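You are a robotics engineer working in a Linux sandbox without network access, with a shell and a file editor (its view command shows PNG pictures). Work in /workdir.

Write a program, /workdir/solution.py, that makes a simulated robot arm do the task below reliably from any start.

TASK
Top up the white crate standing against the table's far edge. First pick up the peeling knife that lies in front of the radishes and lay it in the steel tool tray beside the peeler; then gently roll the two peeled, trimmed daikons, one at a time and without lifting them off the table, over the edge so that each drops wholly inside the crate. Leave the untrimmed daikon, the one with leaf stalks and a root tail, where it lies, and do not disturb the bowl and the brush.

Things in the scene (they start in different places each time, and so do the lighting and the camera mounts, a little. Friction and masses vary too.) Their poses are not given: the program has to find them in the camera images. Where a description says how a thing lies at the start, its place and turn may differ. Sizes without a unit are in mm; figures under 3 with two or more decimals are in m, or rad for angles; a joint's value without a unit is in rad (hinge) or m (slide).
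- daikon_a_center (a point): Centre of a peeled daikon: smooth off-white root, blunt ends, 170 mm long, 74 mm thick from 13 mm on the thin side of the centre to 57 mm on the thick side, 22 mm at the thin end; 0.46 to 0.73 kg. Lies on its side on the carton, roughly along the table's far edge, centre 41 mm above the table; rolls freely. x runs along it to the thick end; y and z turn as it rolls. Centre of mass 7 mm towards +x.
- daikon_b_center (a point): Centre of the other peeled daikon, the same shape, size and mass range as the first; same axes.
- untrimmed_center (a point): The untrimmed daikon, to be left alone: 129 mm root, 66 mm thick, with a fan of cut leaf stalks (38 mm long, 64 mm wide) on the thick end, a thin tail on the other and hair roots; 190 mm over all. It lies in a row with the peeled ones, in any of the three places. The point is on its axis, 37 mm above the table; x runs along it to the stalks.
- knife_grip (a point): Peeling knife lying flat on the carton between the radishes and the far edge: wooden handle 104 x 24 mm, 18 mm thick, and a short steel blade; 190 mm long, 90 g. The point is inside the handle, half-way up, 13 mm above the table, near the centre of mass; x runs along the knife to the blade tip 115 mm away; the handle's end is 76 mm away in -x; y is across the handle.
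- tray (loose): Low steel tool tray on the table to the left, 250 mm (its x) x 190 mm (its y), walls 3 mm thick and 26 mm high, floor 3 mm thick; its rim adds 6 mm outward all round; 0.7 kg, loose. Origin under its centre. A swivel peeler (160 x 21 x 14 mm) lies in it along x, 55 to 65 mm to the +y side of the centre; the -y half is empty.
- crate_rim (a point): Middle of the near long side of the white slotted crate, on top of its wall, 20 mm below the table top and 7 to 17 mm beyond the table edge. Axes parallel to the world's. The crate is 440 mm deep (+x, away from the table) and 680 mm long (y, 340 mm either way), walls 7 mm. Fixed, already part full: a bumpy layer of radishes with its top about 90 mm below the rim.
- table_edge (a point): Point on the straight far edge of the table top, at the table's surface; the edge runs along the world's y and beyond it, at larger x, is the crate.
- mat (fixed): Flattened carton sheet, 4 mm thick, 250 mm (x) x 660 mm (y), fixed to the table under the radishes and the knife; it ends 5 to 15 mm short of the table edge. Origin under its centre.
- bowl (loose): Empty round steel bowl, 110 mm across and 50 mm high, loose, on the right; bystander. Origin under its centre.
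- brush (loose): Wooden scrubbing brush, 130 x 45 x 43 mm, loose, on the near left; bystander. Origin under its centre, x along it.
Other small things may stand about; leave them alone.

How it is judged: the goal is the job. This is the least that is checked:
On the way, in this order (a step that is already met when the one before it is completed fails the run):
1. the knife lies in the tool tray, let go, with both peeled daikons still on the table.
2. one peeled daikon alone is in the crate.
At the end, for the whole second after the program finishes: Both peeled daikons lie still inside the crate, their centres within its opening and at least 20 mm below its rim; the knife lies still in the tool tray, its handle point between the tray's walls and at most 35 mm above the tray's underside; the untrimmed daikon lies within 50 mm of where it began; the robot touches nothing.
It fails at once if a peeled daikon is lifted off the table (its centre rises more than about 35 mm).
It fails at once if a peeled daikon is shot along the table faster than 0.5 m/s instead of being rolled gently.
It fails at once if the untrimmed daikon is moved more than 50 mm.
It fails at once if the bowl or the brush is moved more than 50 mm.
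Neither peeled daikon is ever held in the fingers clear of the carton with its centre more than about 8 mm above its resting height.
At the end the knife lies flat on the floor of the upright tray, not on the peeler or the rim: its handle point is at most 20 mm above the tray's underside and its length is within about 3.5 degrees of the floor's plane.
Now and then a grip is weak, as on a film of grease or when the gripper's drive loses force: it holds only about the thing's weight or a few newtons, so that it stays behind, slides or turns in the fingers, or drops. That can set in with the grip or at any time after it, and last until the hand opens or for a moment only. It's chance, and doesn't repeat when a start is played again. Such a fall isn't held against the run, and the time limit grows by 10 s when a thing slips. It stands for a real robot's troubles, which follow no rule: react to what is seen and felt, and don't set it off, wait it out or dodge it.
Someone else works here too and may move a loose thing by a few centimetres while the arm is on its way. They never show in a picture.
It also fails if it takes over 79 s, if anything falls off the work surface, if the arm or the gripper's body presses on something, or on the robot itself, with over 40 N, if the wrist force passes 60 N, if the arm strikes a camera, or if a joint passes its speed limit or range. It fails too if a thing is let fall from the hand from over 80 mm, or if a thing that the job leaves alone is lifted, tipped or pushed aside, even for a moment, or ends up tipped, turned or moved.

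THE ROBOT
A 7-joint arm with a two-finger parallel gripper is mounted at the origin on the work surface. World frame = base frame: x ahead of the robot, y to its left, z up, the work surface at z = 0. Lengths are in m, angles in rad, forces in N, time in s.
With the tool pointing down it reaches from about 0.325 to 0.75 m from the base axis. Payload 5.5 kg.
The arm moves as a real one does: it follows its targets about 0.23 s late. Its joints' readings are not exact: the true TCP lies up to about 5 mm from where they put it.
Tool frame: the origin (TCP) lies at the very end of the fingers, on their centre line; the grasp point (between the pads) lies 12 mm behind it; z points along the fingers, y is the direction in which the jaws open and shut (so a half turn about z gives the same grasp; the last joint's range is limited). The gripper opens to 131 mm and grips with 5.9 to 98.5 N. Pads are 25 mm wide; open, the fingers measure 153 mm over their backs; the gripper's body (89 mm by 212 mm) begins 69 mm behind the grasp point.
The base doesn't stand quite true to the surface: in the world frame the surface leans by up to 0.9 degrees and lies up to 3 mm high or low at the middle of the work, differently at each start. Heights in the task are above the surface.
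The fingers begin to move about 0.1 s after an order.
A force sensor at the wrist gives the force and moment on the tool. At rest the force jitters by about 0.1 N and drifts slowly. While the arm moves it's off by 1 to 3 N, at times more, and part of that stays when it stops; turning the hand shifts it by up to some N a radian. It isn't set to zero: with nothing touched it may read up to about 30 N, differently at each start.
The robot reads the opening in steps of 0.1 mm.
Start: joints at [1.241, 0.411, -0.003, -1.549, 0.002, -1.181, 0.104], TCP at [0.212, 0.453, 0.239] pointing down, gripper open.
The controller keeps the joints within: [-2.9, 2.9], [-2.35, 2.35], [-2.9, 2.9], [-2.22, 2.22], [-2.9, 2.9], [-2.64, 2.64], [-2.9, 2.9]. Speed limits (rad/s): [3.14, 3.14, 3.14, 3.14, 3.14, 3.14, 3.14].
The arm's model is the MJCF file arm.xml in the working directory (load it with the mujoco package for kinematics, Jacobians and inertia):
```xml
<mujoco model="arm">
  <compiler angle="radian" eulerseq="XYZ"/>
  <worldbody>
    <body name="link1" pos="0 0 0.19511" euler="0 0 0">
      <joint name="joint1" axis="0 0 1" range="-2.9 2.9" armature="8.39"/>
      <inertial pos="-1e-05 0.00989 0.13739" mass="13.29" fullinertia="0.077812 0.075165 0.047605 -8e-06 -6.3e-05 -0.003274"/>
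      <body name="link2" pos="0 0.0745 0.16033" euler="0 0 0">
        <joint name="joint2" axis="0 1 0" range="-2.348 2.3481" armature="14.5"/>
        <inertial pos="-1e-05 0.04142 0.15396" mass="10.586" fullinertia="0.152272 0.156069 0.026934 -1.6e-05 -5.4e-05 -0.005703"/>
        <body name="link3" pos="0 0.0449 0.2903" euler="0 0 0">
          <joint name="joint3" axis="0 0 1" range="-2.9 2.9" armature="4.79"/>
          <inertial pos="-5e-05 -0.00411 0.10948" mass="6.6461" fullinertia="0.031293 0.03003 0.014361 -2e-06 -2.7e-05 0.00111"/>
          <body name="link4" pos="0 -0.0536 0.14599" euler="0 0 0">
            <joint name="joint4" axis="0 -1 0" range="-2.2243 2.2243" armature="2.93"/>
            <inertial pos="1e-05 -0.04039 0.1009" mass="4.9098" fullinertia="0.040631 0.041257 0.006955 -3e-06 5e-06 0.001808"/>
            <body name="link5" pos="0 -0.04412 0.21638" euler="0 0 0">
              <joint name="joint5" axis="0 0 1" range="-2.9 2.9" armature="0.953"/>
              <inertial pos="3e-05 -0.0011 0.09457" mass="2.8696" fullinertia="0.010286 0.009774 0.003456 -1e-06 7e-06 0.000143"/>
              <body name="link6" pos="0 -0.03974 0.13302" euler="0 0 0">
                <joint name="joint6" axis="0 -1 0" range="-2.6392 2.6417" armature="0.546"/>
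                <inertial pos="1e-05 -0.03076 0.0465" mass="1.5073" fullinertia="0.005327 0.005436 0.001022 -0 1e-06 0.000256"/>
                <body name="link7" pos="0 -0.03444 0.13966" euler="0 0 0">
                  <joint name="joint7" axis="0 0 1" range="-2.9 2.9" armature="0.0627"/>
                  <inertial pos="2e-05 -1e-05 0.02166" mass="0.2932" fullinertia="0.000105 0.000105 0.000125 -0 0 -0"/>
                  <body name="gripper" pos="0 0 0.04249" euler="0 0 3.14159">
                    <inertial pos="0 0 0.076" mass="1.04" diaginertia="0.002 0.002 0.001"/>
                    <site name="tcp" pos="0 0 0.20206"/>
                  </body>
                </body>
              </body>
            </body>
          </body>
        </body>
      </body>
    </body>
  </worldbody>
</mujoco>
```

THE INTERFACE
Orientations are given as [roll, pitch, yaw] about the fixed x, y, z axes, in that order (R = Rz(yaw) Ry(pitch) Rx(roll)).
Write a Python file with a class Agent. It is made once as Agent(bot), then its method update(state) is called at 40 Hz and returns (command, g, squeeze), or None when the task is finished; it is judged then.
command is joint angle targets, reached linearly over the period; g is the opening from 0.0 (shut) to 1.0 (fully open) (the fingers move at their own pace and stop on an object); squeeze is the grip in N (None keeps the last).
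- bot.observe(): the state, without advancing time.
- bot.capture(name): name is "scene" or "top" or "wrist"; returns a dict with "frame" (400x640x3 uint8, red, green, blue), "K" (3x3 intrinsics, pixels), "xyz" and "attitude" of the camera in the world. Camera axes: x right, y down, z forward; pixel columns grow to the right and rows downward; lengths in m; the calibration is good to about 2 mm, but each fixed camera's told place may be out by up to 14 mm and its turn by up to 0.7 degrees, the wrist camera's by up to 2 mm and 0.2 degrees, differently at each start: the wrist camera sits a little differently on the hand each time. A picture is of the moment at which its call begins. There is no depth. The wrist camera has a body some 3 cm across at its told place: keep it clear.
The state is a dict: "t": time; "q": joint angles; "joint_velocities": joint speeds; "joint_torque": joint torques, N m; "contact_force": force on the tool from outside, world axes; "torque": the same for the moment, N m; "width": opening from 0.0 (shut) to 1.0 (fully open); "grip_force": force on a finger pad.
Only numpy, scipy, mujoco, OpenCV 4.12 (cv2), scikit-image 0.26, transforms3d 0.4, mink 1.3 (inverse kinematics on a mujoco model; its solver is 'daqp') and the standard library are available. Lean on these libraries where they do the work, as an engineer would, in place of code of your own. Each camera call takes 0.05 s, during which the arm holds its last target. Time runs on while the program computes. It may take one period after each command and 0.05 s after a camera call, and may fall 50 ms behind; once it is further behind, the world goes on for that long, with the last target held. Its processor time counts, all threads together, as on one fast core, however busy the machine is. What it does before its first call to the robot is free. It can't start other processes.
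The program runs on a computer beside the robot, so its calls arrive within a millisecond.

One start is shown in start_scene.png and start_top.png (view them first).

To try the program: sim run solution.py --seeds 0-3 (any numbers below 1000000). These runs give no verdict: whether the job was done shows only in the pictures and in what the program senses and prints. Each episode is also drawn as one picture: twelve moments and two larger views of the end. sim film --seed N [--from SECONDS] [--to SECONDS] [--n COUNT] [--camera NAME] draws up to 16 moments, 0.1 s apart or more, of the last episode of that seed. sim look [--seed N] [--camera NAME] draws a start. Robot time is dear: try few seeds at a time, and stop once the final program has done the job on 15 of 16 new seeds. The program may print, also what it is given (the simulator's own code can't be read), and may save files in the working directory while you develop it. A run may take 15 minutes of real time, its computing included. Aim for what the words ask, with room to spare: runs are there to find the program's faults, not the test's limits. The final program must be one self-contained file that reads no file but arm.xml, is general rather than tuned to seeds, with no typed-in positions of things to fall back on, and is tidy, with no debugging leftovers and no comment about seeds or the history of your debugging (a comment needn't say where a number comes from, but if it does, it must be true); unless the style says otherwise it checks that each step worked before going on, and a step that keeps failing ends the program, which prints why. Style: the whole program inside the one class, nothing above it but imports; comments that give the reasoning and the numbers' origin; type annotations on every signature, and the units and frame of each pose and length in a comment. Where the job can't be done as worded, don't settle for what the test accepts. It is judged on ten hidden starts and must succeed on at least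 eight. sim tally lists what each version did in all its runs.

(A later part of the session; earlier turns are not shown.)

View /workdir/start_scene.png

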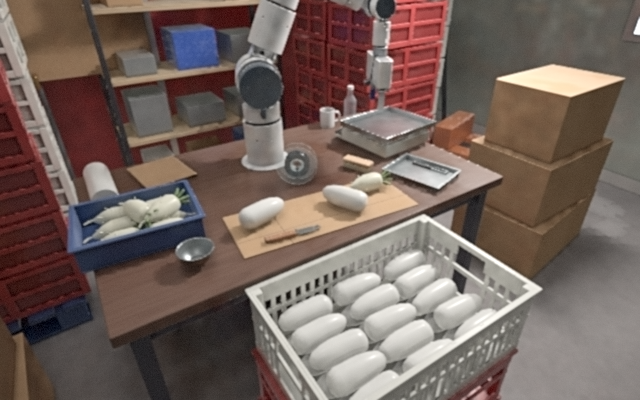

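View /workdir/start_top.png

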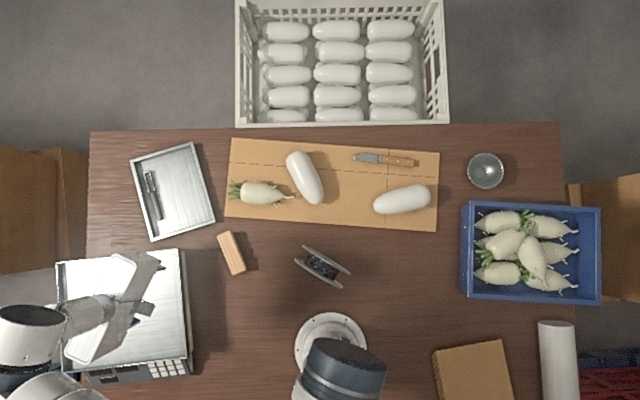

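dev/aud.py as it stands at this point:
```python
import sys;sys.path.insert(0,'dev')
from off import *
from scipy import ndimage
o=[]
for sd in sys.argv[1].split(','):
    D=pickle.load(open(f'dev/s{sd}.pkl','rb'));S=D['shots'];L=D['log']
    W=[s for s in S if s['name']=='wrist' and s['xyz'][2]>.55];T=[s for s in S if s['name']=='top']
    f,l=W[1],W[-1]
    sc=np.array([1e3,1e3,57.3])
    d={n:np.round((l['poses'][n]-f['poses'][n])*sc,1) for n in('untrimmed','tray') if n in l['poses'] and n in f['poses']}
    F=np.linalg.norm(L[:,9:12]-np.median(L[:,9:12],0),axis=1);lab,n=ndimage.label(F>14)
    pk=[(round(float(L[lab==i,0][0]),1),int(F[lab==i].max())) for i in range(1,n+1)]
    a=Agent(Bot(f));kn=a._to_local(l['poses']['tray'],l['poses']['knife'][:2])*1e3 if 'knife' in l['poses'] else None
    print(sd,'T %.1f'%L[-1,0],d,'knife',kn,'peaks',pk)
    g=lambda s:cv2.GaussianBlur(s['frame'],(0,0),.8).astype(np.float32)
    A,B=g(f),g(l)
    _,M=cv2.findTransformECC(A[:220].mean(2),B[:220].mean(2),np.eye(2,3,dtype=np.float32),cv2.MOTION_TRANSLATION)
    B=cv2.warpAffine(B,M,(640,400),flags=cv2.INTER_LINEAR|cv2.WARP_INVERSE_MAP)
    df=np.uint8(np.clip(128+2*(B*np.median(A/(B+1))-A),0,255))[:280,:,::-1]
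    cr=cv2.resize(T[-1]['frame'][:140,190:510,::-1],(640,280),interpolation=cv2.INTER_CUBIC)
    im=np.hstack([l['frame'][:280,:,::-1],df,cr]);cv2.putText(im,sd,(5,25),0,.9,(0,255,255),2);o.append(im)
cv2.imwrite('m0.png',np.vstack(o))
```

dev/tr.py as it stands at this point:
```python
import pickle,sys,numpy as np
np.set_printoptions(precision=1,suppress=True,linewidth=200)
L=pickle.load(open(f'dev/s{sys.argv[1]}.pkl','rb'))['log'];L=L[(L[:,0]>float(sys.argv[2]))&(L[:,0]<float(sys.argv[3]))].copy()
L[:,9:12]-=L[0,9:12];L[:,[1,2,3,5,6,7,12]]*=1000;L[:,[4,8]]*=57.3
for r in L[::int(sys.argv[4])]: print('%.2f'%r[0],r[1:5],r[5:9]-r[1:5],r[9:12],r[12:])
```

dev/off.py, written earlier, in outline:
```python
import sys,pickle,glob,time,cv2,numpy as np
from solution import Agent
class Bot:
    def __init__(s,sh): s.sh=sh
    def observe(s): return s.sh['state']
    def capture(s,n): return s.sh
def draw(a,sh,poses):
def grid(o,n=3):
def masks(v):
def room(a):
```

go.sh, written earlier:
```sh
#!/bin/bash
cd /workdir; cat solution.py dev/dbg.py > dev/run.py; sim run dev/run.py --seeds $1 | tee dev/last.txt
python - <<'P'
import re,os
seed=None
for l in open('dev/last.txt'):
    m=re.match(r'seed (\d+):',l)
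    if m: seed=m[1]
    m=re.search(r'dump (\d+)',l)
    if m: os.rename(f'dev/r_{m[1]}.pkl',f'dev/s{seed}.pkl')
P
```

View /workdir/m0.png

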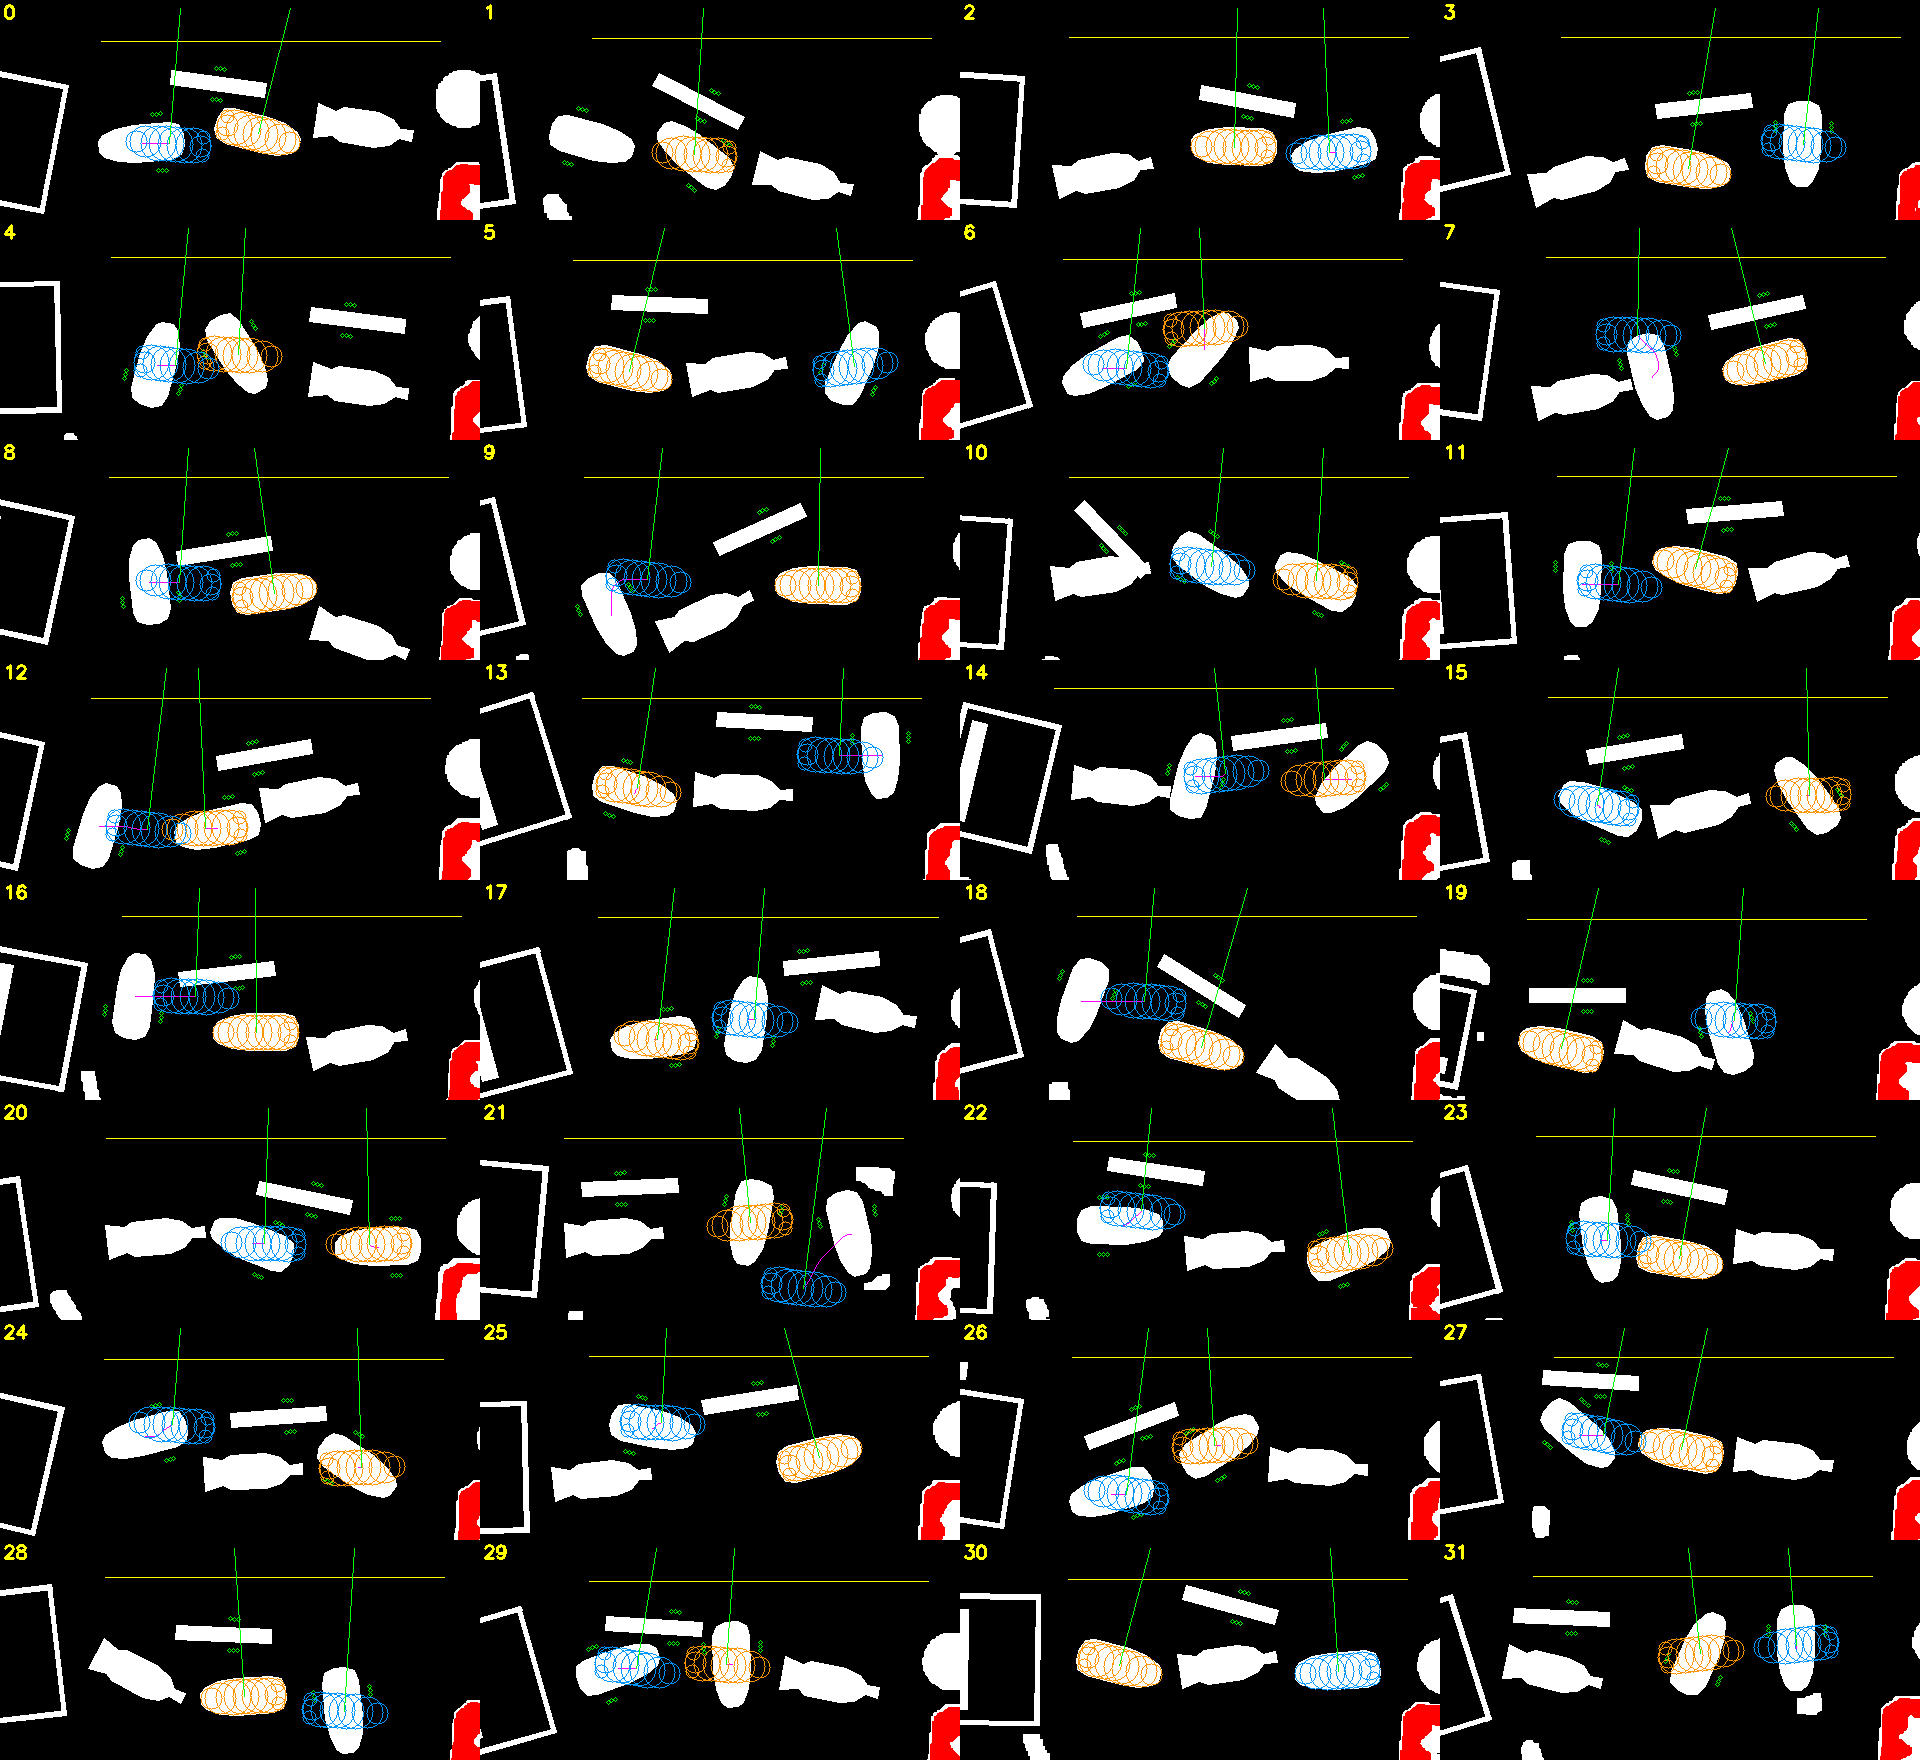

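```bash
cd /workdir; dev/go.sh 10,52,14,49; python dev/aud.py 10,52,14,49
```

View /workdir/m0.png

```text
seed 10: ran (47.88 s, 2.26 s of it while the program computed)
  peaks (forces smoothed over 0.04 s; joint_speed as a share of its limit): {'wrist_N': 20.72, 'joint_speed': 0.68}
  printed:
       touch 2.0 mm, plane [ -1.7 -10.2   8.1] edge 0.691 crate -0.069
      7.1 s  drawing the knife out from beside a radish
       slide dz -0.1..2.4 mm  Fz -1.3..9.2
       touch -0.0 mm, plane [ -1.7 -10.2   8.1] edge 0.691 crate -0.069
     15.0 s  the knife lies in the tray
       slide dz -0.1..0.0 mm  Fz 3.7..11.9
       turn 19.2-23.4 dx -2 dy -0 dyaw 25
     29.5 s  a daikon rolled over the edge after 1 turn(s) and 1 stroke(s)
       change 0
       change 7289
     32.3 s  it lies in the crate near x = 0.99 m, y = -0.21 m
       slide dz -1.0..0.0 mm  Fz 4.0..21.5
       turn 33.9-38.0 dx -2 dy -1 dyaw 30
     43.8 s  a daikon rolled over the edge after 1 turn(s) and 1 stroke(s)
       change 0
       change 7429
     46.5 s  it lies in the crate near x = 0.93 m, y = -0.02 m
     46.5 s  done
       dump 1799217118504588
seed 52: ran (54.33 s, 1.73 s of it while the program computed)
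  peaks (forces smoothed over 0.04 s; joint_speed as a share of its limit): {'wrist_N': 20.91, 'joint_speed': 0.68}
  printed:
       touch 2.6 mm, plane [-4.1 -4.   5.3] edge 0.689 crate -0.026
      8.4 s  the knife slipped out while being lifted
       touch -0.0 mm, plane [-4.1 -4.   5.3] edge 0.689 crate -0.026
       touch 0.2 mm, plane [-4.1 -4.   5.3] edge 0.689 crate -0.026
     18.6 s  the knife lies in the tray
       slide dz -1.2..1.6 mm  Fz -6.8..18.6
       turn 22.6-27.3 dx 47 dy -76 dyaw -19
     32.5 s  a daikon rolled over the edge after 1 turn(s) and 1 stroke(s)
       change 0
       change 6537
     35.0 s  it lies in the crate near x = 0.96 m, y = 0.04 m
       slide dz -0.4..0.0 mm  Fz 7.5..19.9
       turn 36.8-41.3 dx -3 dy 27 dyaw -0
     50.5 s  a daikon rolled over the edge after 1 turn(s) and 2 stroke(s)
       change 18
       change 7618
     52.9 s  it lies in the crate near x = 0.84 m, y = 0.02 m
     52.9 s  done
       dump 1799217128768579
seed 14: ran (47.98 s, 1.93 s of it while the program computed)
  peaks (forces smoothed over 0.04 s; joint_speed as a share of its limit): {'wrist_N': 20.05, 'joint_speed': 0.66}
  printed:
       touch 0.7 mm, plane [-1.2  9.1 -4.6] edge 0.697 crate -0.041
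       touch -0.8 mm, plane [-1.2  9.1 -4.6] edge 0.697 crate -0.041
     14.5 s  the knife lies in the tray
       slide dz -1.0..0.0 mm  Fz 4.0..21.8
       turn 18.7-23.3 dx -2 dy 53 dyaw -40
     28.7 s  a daikon rolled over the edge after 1 turn(s) and 1 stroke(s)
       change 37
       change 7824
     31.4 s  it lies in the crate near x = 0.81 m, y = -0.21 m
       slide dz -0.0..0.1 mm  Fz 1.7..8.8
       turn 33.0-38.2 dx 4 dy -59 dyaw -69
     44.0 s  a daikon rolled over the edge after 1 turn(s) and 1 stroke(s)
       change 0
       change 6741
     46.6 s  it lies in the crate near x = 0.92 m, y = 0.03 m
     46.6 s  done
       dump 1799217116031785
seed 49: ran (5.55 s, 0.3 s of it while the program computed)
  peaks (forces smoothed over 0.04 s; joint_speed as a share of its limit): {'wrist_N': 1.71, 'joint_speed': 0.38}
  printed:
      4.2 s  giving up: cannot find the crate
       dump 1799217057010387
seed 10 drawn, picture: /workdir/pics/film_15_10.png
seed 14 drawn, picture: /workdir/pics/film_15_14.png
seed 49 drawn, picture: /workdir/pics/film_15_49.png
seed 52 drawn, picture: /workdir/pics/film_15_52.png
4 run
10 T 46.5 {'untrimmed': array([-0.9,  0. , -1.8]), 'tray': array([0.5, 6.4, 0.2])} knife [-63.563 -43.417] peaks [(35.9, 21)]
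52 T 52.9 {'untrimmed': array([ 0. ,  0. , -0.1]), 'tray': array([ 0.,  0., -0.])} knife [ 25.48  -46.069] peaks [(24.6, 20), (38.8, 21)]
14 T 46.6 {'untrimmed': array([-0.1,  0.3, -0.1]), 'tray': array([-0. , -0.1,  0. ])} knife [ 19.289 -37.16 ] peaks [(12.8, 14), (20.6, 22)]
49 T 4.2 {} knife None peaks []
```

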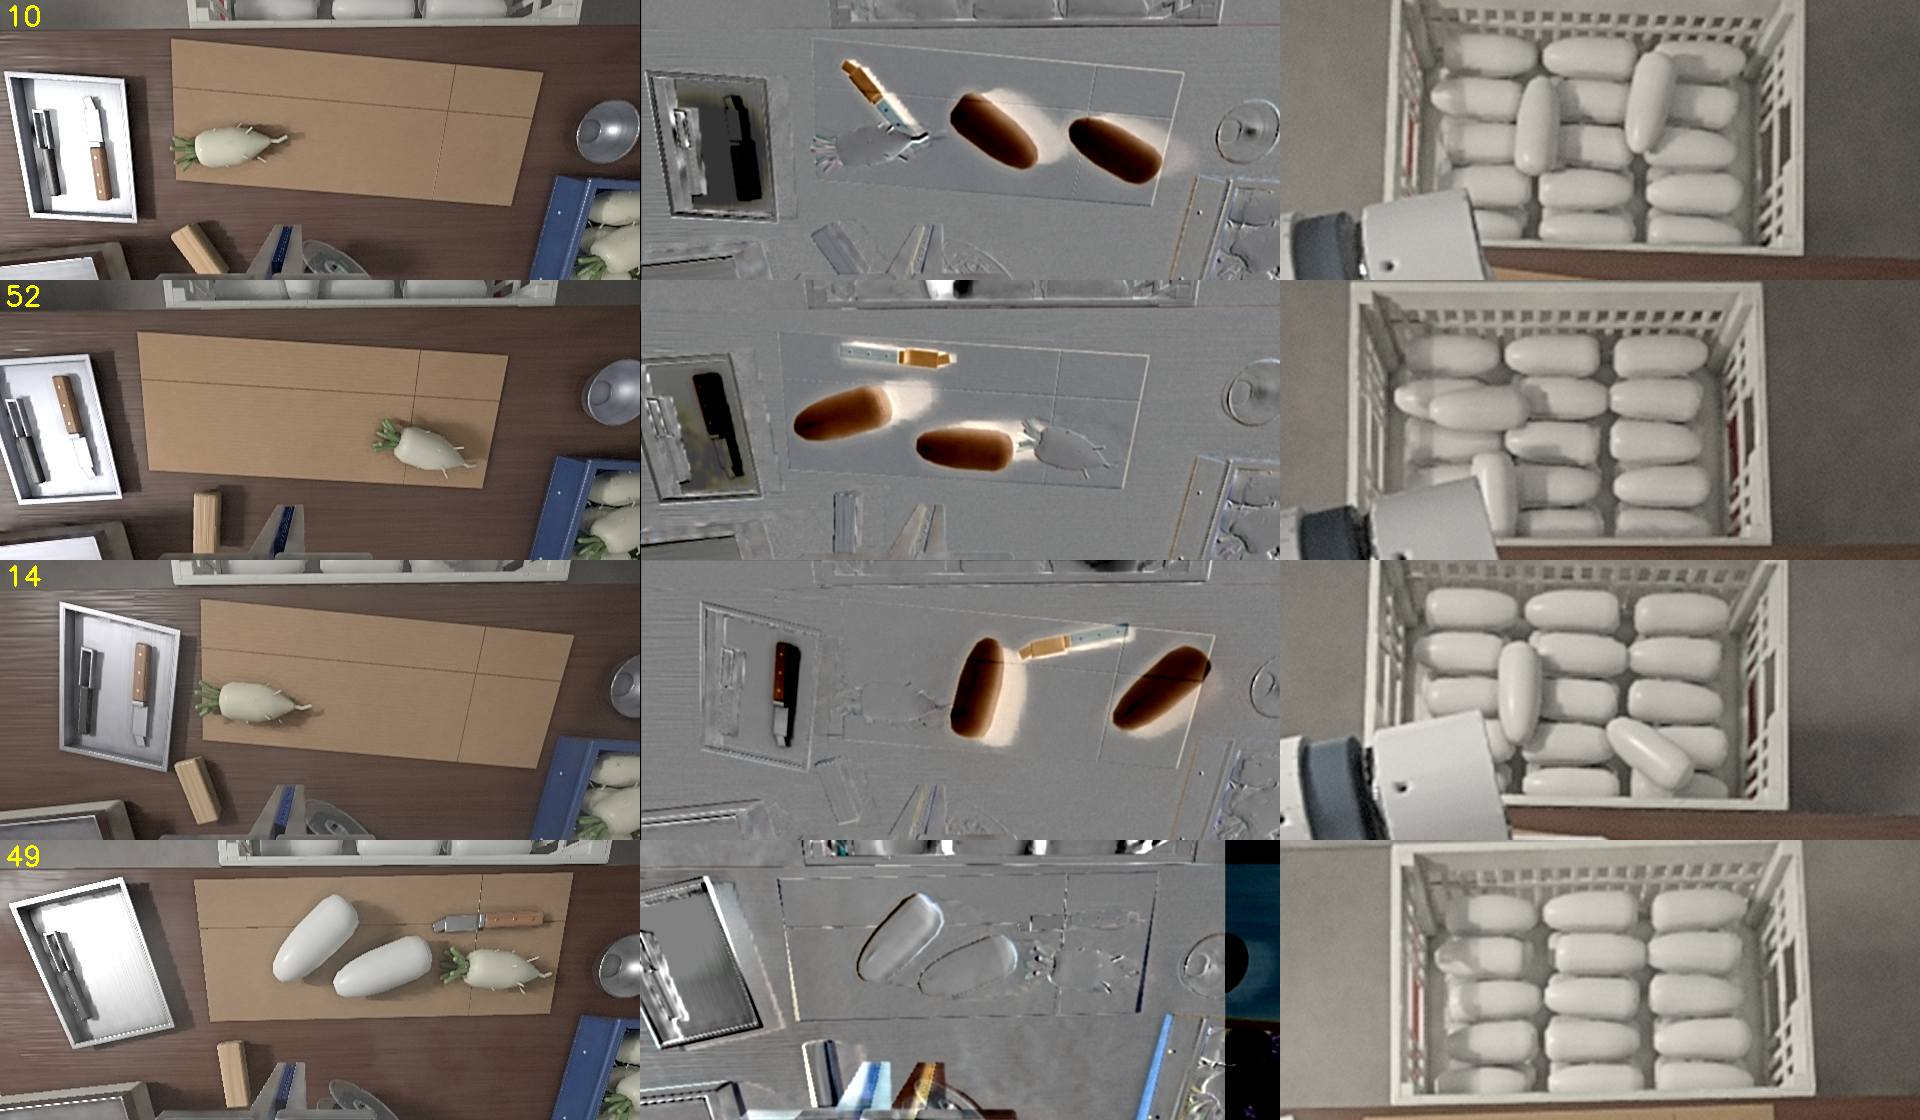

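```bash
cd /workdir; python dev/tr.py 10 5.0 8.9 3; python - <<'E'
import sys;sys.path.insert(0,'dev')
from off import *
D=pickle.load(open('dev/s10.pkl','rb'));S=D['shots']
for k,n,p,q in D['notes']:
    if n in('untrimmed','knife'): print('  ',k,'%.2f'%S[k]['state']['t'],n,p*[1e3,1e3,57.3],q)
a=Agent(Bot(S[0]));o=[]
for i in (2,3):
    sh=S[i];a.plane=sh['plane'];a.poses=sh['poses'];P=a._projection(sh)
    res=.0003;x0,y0=.65,.33
    A=np.array([[0,-res,x0],[-res,0,y0],[0,0,a._seen_z(np.array([.5,.2]),.03)],[0,0,1]])
    im=np.ascontiguousarray(cv2.warpPerspective(sh['frame'],P@A,(900,700),flags=cv2.INTER_CUBIC|cv2.WARP_INVERSE_MAP)[...,::-1])
    px=lambda w:np.int32(np.c_[(y0-w[:,1])/res,(x0-w[:,0])/res])
    e=np.array(a.UNTRIMMED_ENVELOPE);cv2.polylines(im,[px(a._to_world(a.poses['untrimmed'],np.vstack([e,e[::-1]*(1,-1)])))],True,(0,0,255))
    g,op=a._knife_grip();print(g,op)
    for c in px(a._to_world(g,a._finger_discs(0,op)[:,:2])):cv2.circle(im,tuple(map(int,c)),18,(0,255,0))
    o.append(im)
cv2.imwrite('m0.png',np.hstack(o))
E
python dev/tr.py 52 6.6 8.4 3
```

View /workdir/m0.png

```text
5.01 [557.4 179.9  27.1  38.5] [ 1.1  0.9 44.6  0.1] [0. 0. 0.] [34.  0.]
5.08 [557.4 179.9  17.8  38.5] [ 0.9  0.9 40.3  0.1] [ 0.8  0.4 -0.5] [34.  0.]
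5.16 [557.4 179.9  12.3  38.5] [ 0.6  0.8 32.4  0.1] [-0.4  0.5 -0.4] [34.  0.]
5.23 [557.4 179.9  10.4  38.5] [ 0.1  0.7 22.7  0.1] [ 0.3  0.2 -0.9] [34.  0.]
5.31 [557.4 179.9  10.2  38.5] [-0.3  0.5 13.8  0.1] [ 0.8  0.3 -0.9] [34.  0.]
5.38 [557.4 179.9  10.2  38.5] [-0.4  0.5  7.8  0.1] [ 0.7  0.4 -1.2] [34.  0.]
5.46 [557.4 179.9  10.2  38.5] [-0.1  0.4  4.6  0.1] [ 0.6  0.6 -0.7] [34.  0.]
5.53 [557.4 179.9  10.2  38.5] [ 0.4 -0.1  3.1  0. ] [ 0.5  0.5 -0.4] [34.  0.]
5.61 [557.4 179.9   9.3  38.5] [0.6 0.  3.  0. ] [0.3 0.6 0.2] [34.  0.]
5.68 [557.4 179.9   8.4  38.5] [0.6 0.1 3.2 0. ] [0.1 0.5 0. ] [34.  0.]
5.76 [557.4 179.9   7.5  38.5] [ 0.6 -0.   3.3  0. ] [ 0.1  0.4 -0.2] [34.  0.]
5.83 [557.4 179.9   6.6  38.5] [0.4 0.  3.3 0. ] [ 0.4  0.4 -0.2] [34.  0.]
5.91 [557.4 179.9   5.7  38.5] [ 0.3 -0.1  3.2  0. ] [ 0.5  1.  -0.4] [34.  0.]
5.98 [557.4 179.9   4.8  38.5] [ 0.2 -0.1  3.1  0. ] [ 0.7  0.8 -0.2] [34.  0.]
6.06 [557.4 179.9   3.9  38.5] [ 0.2 -0.1  3.1  0. ] [ 0.5  0.8 -0.2] [34.  0.]
6.13 [557.4 179.9   3.   38.5] [ 0.2 -0.2  3.   0. ] [ 0.7  0.3 -0.4] [34.  0.]
6.21 [557.4 179.9  14.2  38.5] [ 0.1 -0.2 -9.   0. ] [-0.4  0.9  7.3] [34.   4.2]
6.28 [557.4 179.9  14.2  38.5] [ 0.2 -0.1 -9.1  0. ] [-1.8  0.8 10.8] [34.   5.6]
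6.36 [557.4 179.9  14.2  38.5] [ 0.2 -0.2 -9.   0. ] [-0.5  1.6  8.6] [34.   4.5]
6.43 [557.4 179.9  14.2  38.5] [-0.8 -0.5 -8.8  0. ] [0.5 0.8 0.1] [34.  0.]
6.51 [557.4 179.9   8.2  38.5] [-2.3 -1.1 -1.5  0. ] [ 0.6  0.4 -0.5] [34.  0.]
6.58 [557.4 179.9   8.2  38.5] [-1.3 -0.8  0.8  0. ] [0.8 0.8 0.4] [34.  0.]
6.66 [557.4 179.9   8.2  38.5] [-1.6 -0.9  0.6  0. ] [ 0.4  0.1 -0.6] [34.  0.]
6.73 [557.4 179.9   8.2  38.5] [-1.5 -0.9  0.7  0. ] [ 0.3  0.3 -0.1] [34.  0.]
6.81 [557.4 179.9   8.2  38.5] [-1.2 -0.7  0.7  0. ] [0.6 0.5 0. ] [34.  0.]
6.88 [557.4 179.9   8.2  38.5] [-0.8 -0.6  0.6  0. ] [ 0.5  0.7 -0.3] [34.  0.]
6.96 [557.4 179.9   8.2  38.5] [-0.3 -0.4  0.8  0. ] [ 0.8  0.6 -0.2] [32.3  0. ]
7.03 [557.4 179.9   8.2  38.5] [-0.2 -0.4  0.7  0. ] [ 0.7  0.5 -0.9] [23.8 39.7]
7.11 [557.4 179.9   8.2  38.5] [-0.2 -0.3  0.6  0. ] [ 0.6 -0.1  0.3] [23.8 39.7]
7.18 [558.  179.9   9.1  38.5] [-0.7 -0.3 -0.3  0. ] [ 0.7  0.4 -0.7] [23.8 39.7]
7.26 [560.4 179.9   9.   38.5] [-3.  -0.3 -0.2  0. ] [ 0.7  0.1 -0.8] [23.8 39.7]
7.33 [564.4 179.9   8.9  38.5] [-7.1 -0.3 -0.   0. ] [-0.1 -0.  -1.1] [23.8 39.7]
7.41 [569.7 179.9   8.8  38.5] [-10.    0.8   1.1   0. ] [ 0.1  0.4 -1.4] [23.8 39.7]
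7.48 [574.9 179.9   8.6  38.5] [-12.    2.    2.5   0. ] [ 0.9  0.4 -1.1] [23.8 39.7]
7.56 [580.2 179.9   8.5  38.5] [-14.5   3.    2.1   0.1] [-0.4  0.7 -1.1] [23.8 39.7]
7.63 [585.4 179.9   8.4  38.5] [-15.9   2.4   1.3   0.1] [ 0.5  0.5 -1.2] [23.8 39.7]
7.71 [590.7 179.9   8.2  38.5] [-16.6   1.4   0.7   0. ] [ 0.4  0.2 -0.8] [23.8 39.7]
7.78 [595.9 179.9   8.1  38.5] [-17.1   0.8   0.5  -0. ] [-1.3  0.7  2.6] [23.8 39.7]
7.86 [601.2 179.9   8.1  38.5] [-17.2   0.4   0.5  -0. ] [-1.3  0.2  3.3] [23.8 39.7]
7.93 [606.4 179.9   8.1  38.5] [-17.2   0.2   0.4  -0. ] [-1.5  0.   4.7] [23.8 39.7]
8.01 [611.6 179.9   8.1  38.5] [-17.2   0.1   0.3  -0. ] [-2.3 -0.2  5.7] [23.8 39.7]
8.08 [615.2 179.9   8.1  38.5] [-15.7   0.    0.2  -0. ] [-2.1  0.3  6.6] [23.8 39.7]
8.16 [617.1 179.9   8.2  38.5] [-12.5  -0.    0.1  -0. ] [-2.5  0.9  7.6] [23.8 39.7]
8.23 [617.4 179.9   8.4  38.5] [-8.4 -0.2 -0.1 -0.1] [-3.1  0.4  8.6] [23.8 39.7]
8.31 [617.4 179.9   8.4  38.5] [-5.1 -0.3 -0.2 -0.1] [-2.5 -0.2 10. ] [23.8 39.7]
8.38 [617.4 179.9   8.4  38.5] [-3.  -0.3 -0.2 -0.1] [-2.5  0.2  8.4] [23.8 39.7]
8.46 [617.4 179.9   8.4  38.5] [-1.8 -0.3 -0.2 -0.1] [-2.2  0.1  7.5] [23.8 39.7]
8.53 [617.4 179.9   9.4  38.5] [-1.1 -0.2 -1.3 -0. ] [-2.5 -0.1  6.6] [23.8 39.7]
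8.61 [617.4 179.9  13.5  38.5] [-0.7 -0.2 -5.3 -0. ] [-1.6 -0.1  5.2] [23.8 39.7]
8.68 [617.4 179.9  21.2  38.5] [ -0.4  -0.1 -13.   -0. ] [ 0.4  0.4 -0.5] [23.8 39.7]
8.76 [617.4 179.9  32.6  38.5] [ -1.4  -0.3 -24.2  -0. ] [ 0.2  0.6 -1. ] [23.8 39.7]
8.83 [617.4 179.9  46.7  38.5] [ -3.6  -1.  -36.7  -0. ] [-0.3  0.7 -3.6] [23.8 39.7]
   2 2.39 untrimmed [491.31  196.583  99.867] 0.8366336633663366
   2 2.39 knife [547.018 168.098  41.001] 0.7678571428571429
   3 4.18 knife [541.791 167.501  38.492] 0.8731343283582089
   4 11.03 untrimmed [491.102 196.677  97.624] 0.7988505747126436
   5 14.98 untrimmed [491.208 196.592  97.986] 0.8229665071770335
   5 14.98 knife [457.706 456.355  -2.855] 0.5657894736842105
   6 16.86 untrimmed [490.487 196.685  98.065] 0.8366336633663366
   6 16.86 knife [ 413.974  456.556 -179.148] 0.39285714285714285
   18 31.27 untrimmed [490.326 196.692  98.019] 0.8316831683168316
   18 31.27 knife [ 413.267  458.126 -180.927] 0.3630952380952381
   23 33.87 untrimmed [488.168 193.121  97.808] 0.9534883720930233
   25 39.54 untrimmed [489.427 194.511  97.872] 0.8454545454545455
   31 45.34 untrimmed [490.436 196.631  98.088] 0.8366336633663366
   31 45.34 knife [ 413.408  456.415 -183.073] 0.3630952380952381
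[0.562 0.181 0.716] 0.04
[0.557 0.18  0.672] 0.034
6.61 [610.9 171.6   5.9  82. ] [-1.2 -0.7  1.1  0. ] [0. 0. 0.] [52.  0.]
6.68 [610.9 171.6   5.9  82. ] [-1.5 -0.7  0.9  0. ] [-0.7 -0.  -1.1] [52.  0.]
6.76 [610.9 171.6   5.9  82. ] [-1.6 -0.7  0.9  0. ] [-1.2 -0.2 -1.1] [52.  0.]
6.83 [610.9 171.6   5.9  82. ] [-1.  -0.5  1.1  0. ] [-1.  -0.3 -1. ] [52.  0.]
6.91 [610.9 171.6   5.9  82. ] [-0.8 -0.4  0.8  0. ] [-1.1 -0.  -1.3] [52.  0.]
6.98 [610.9 171.6   5.9  82. ] [-0.2 -0.2  1.1  0. ] [-0.8 -0.3 -1. ] [50.4  0. ]
7.06 [610.9 171.6   5.9  82. ] [-0.2 -0.2  0.9  0. ] [-1.  -0.4 -1.3] [37.5  0. ]
7.13 [610.9 171.6   5.9  82. ] [ 0.1 -0.2  1.   0. ] [ 0.1  0.1 -1.9] [23.8 39.5]
7.21 [610.9 171.6   5.9  82. ] [ 0.2 -0.3  1.  -0. ] [-0.6 -0.3 -0.6] [23.8 39.5]
7.28 [610.9 171.6   6.1  82. ] [ 0.2 -0.3  0.8 -0. ] [-1.2 -0.2 -0.3] [23.8 39.5]
7.36 [610.9 171.6   8.   82. ] [ 0.2 -0.3 -1.1 -0. ] [-1.  -0.2 -0.4] [23.9  7.1]
7.43 [610.9 171.6  13.3  82. ] [ 0.2 -0.3 -6.4 -0. ] [-0.8 -0.4 -0.6] [23.9  2.1]
7.51 [610.9 171.6  22.4  82. ] [  0.2  -0.3 -15.5  -0. ] [-0.9 -0.1 -0.9] [23.9  1.9]
7.58 [610.9 171.6  34.9  82. ] [ -0.9  -0.7 -27.7  -0. ] [ 0.1 -0.3 -2.1] [23.9  1.9]
7.66 [610.9 171.6  49.6  82. ] [ -2.8  -1.3 -38.4  -0. ] [-1.6 -0.6 -2.6] [23.9  1.9]
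7.73 [610.9 171.6  65.2  82. ] [ -1.8  -1.  -44.2  -0. ] [-1.1  0.  -1.4] [22.5  0. ]
7.81 [610.9 171.6  80.   82. ] [ -0.4  -0.6 -46.1  -0. ] [-0.2  0.1 -0.9] [4.7 0. ]
7.88 [610.9 171.6  92.5  82. ] [  0.6  -0.3 -44.4  -0. ] [-0.6 -0.6 -2.1] [1. 0.]
7.96 [610.9 171.6 101.6  82. ] [  1.   -0.1 -39.4  -0. ] [-1.  -0.7 -1.8] [0.4 0. ]
8.03 [610.9 171.6 106.9  82. ] [  1.3  -0.1 -31.3  -0. ] [-0.1 -0.1 -0.8] [0.4 0. ]
8.11 [610.9 171.6 108.8  82. ] [  1.5  -0.  -21.6  -0. ] [-0.1 -0.  -0.2] [0.4 0. ]
8.18 [610.9 171.6 108.9  82. ] [  1.5  -0.1 -12.9  -0. ] [ 0.3 -0.2 -0.2] [0.4 0. ]
8.26 [610.9 171.6 108.9  82. ] [ 1.1 -0.2 -7.4 -0. ] [-0.5 -0.3 -0.3] [0.4 0. ]
8.33 [610.9 171.6 108.9  82. ] [ 0.5 -0.4 -4.5 -0. ] [-0.5  0.1 -1. ] [0.4 0. ]
```

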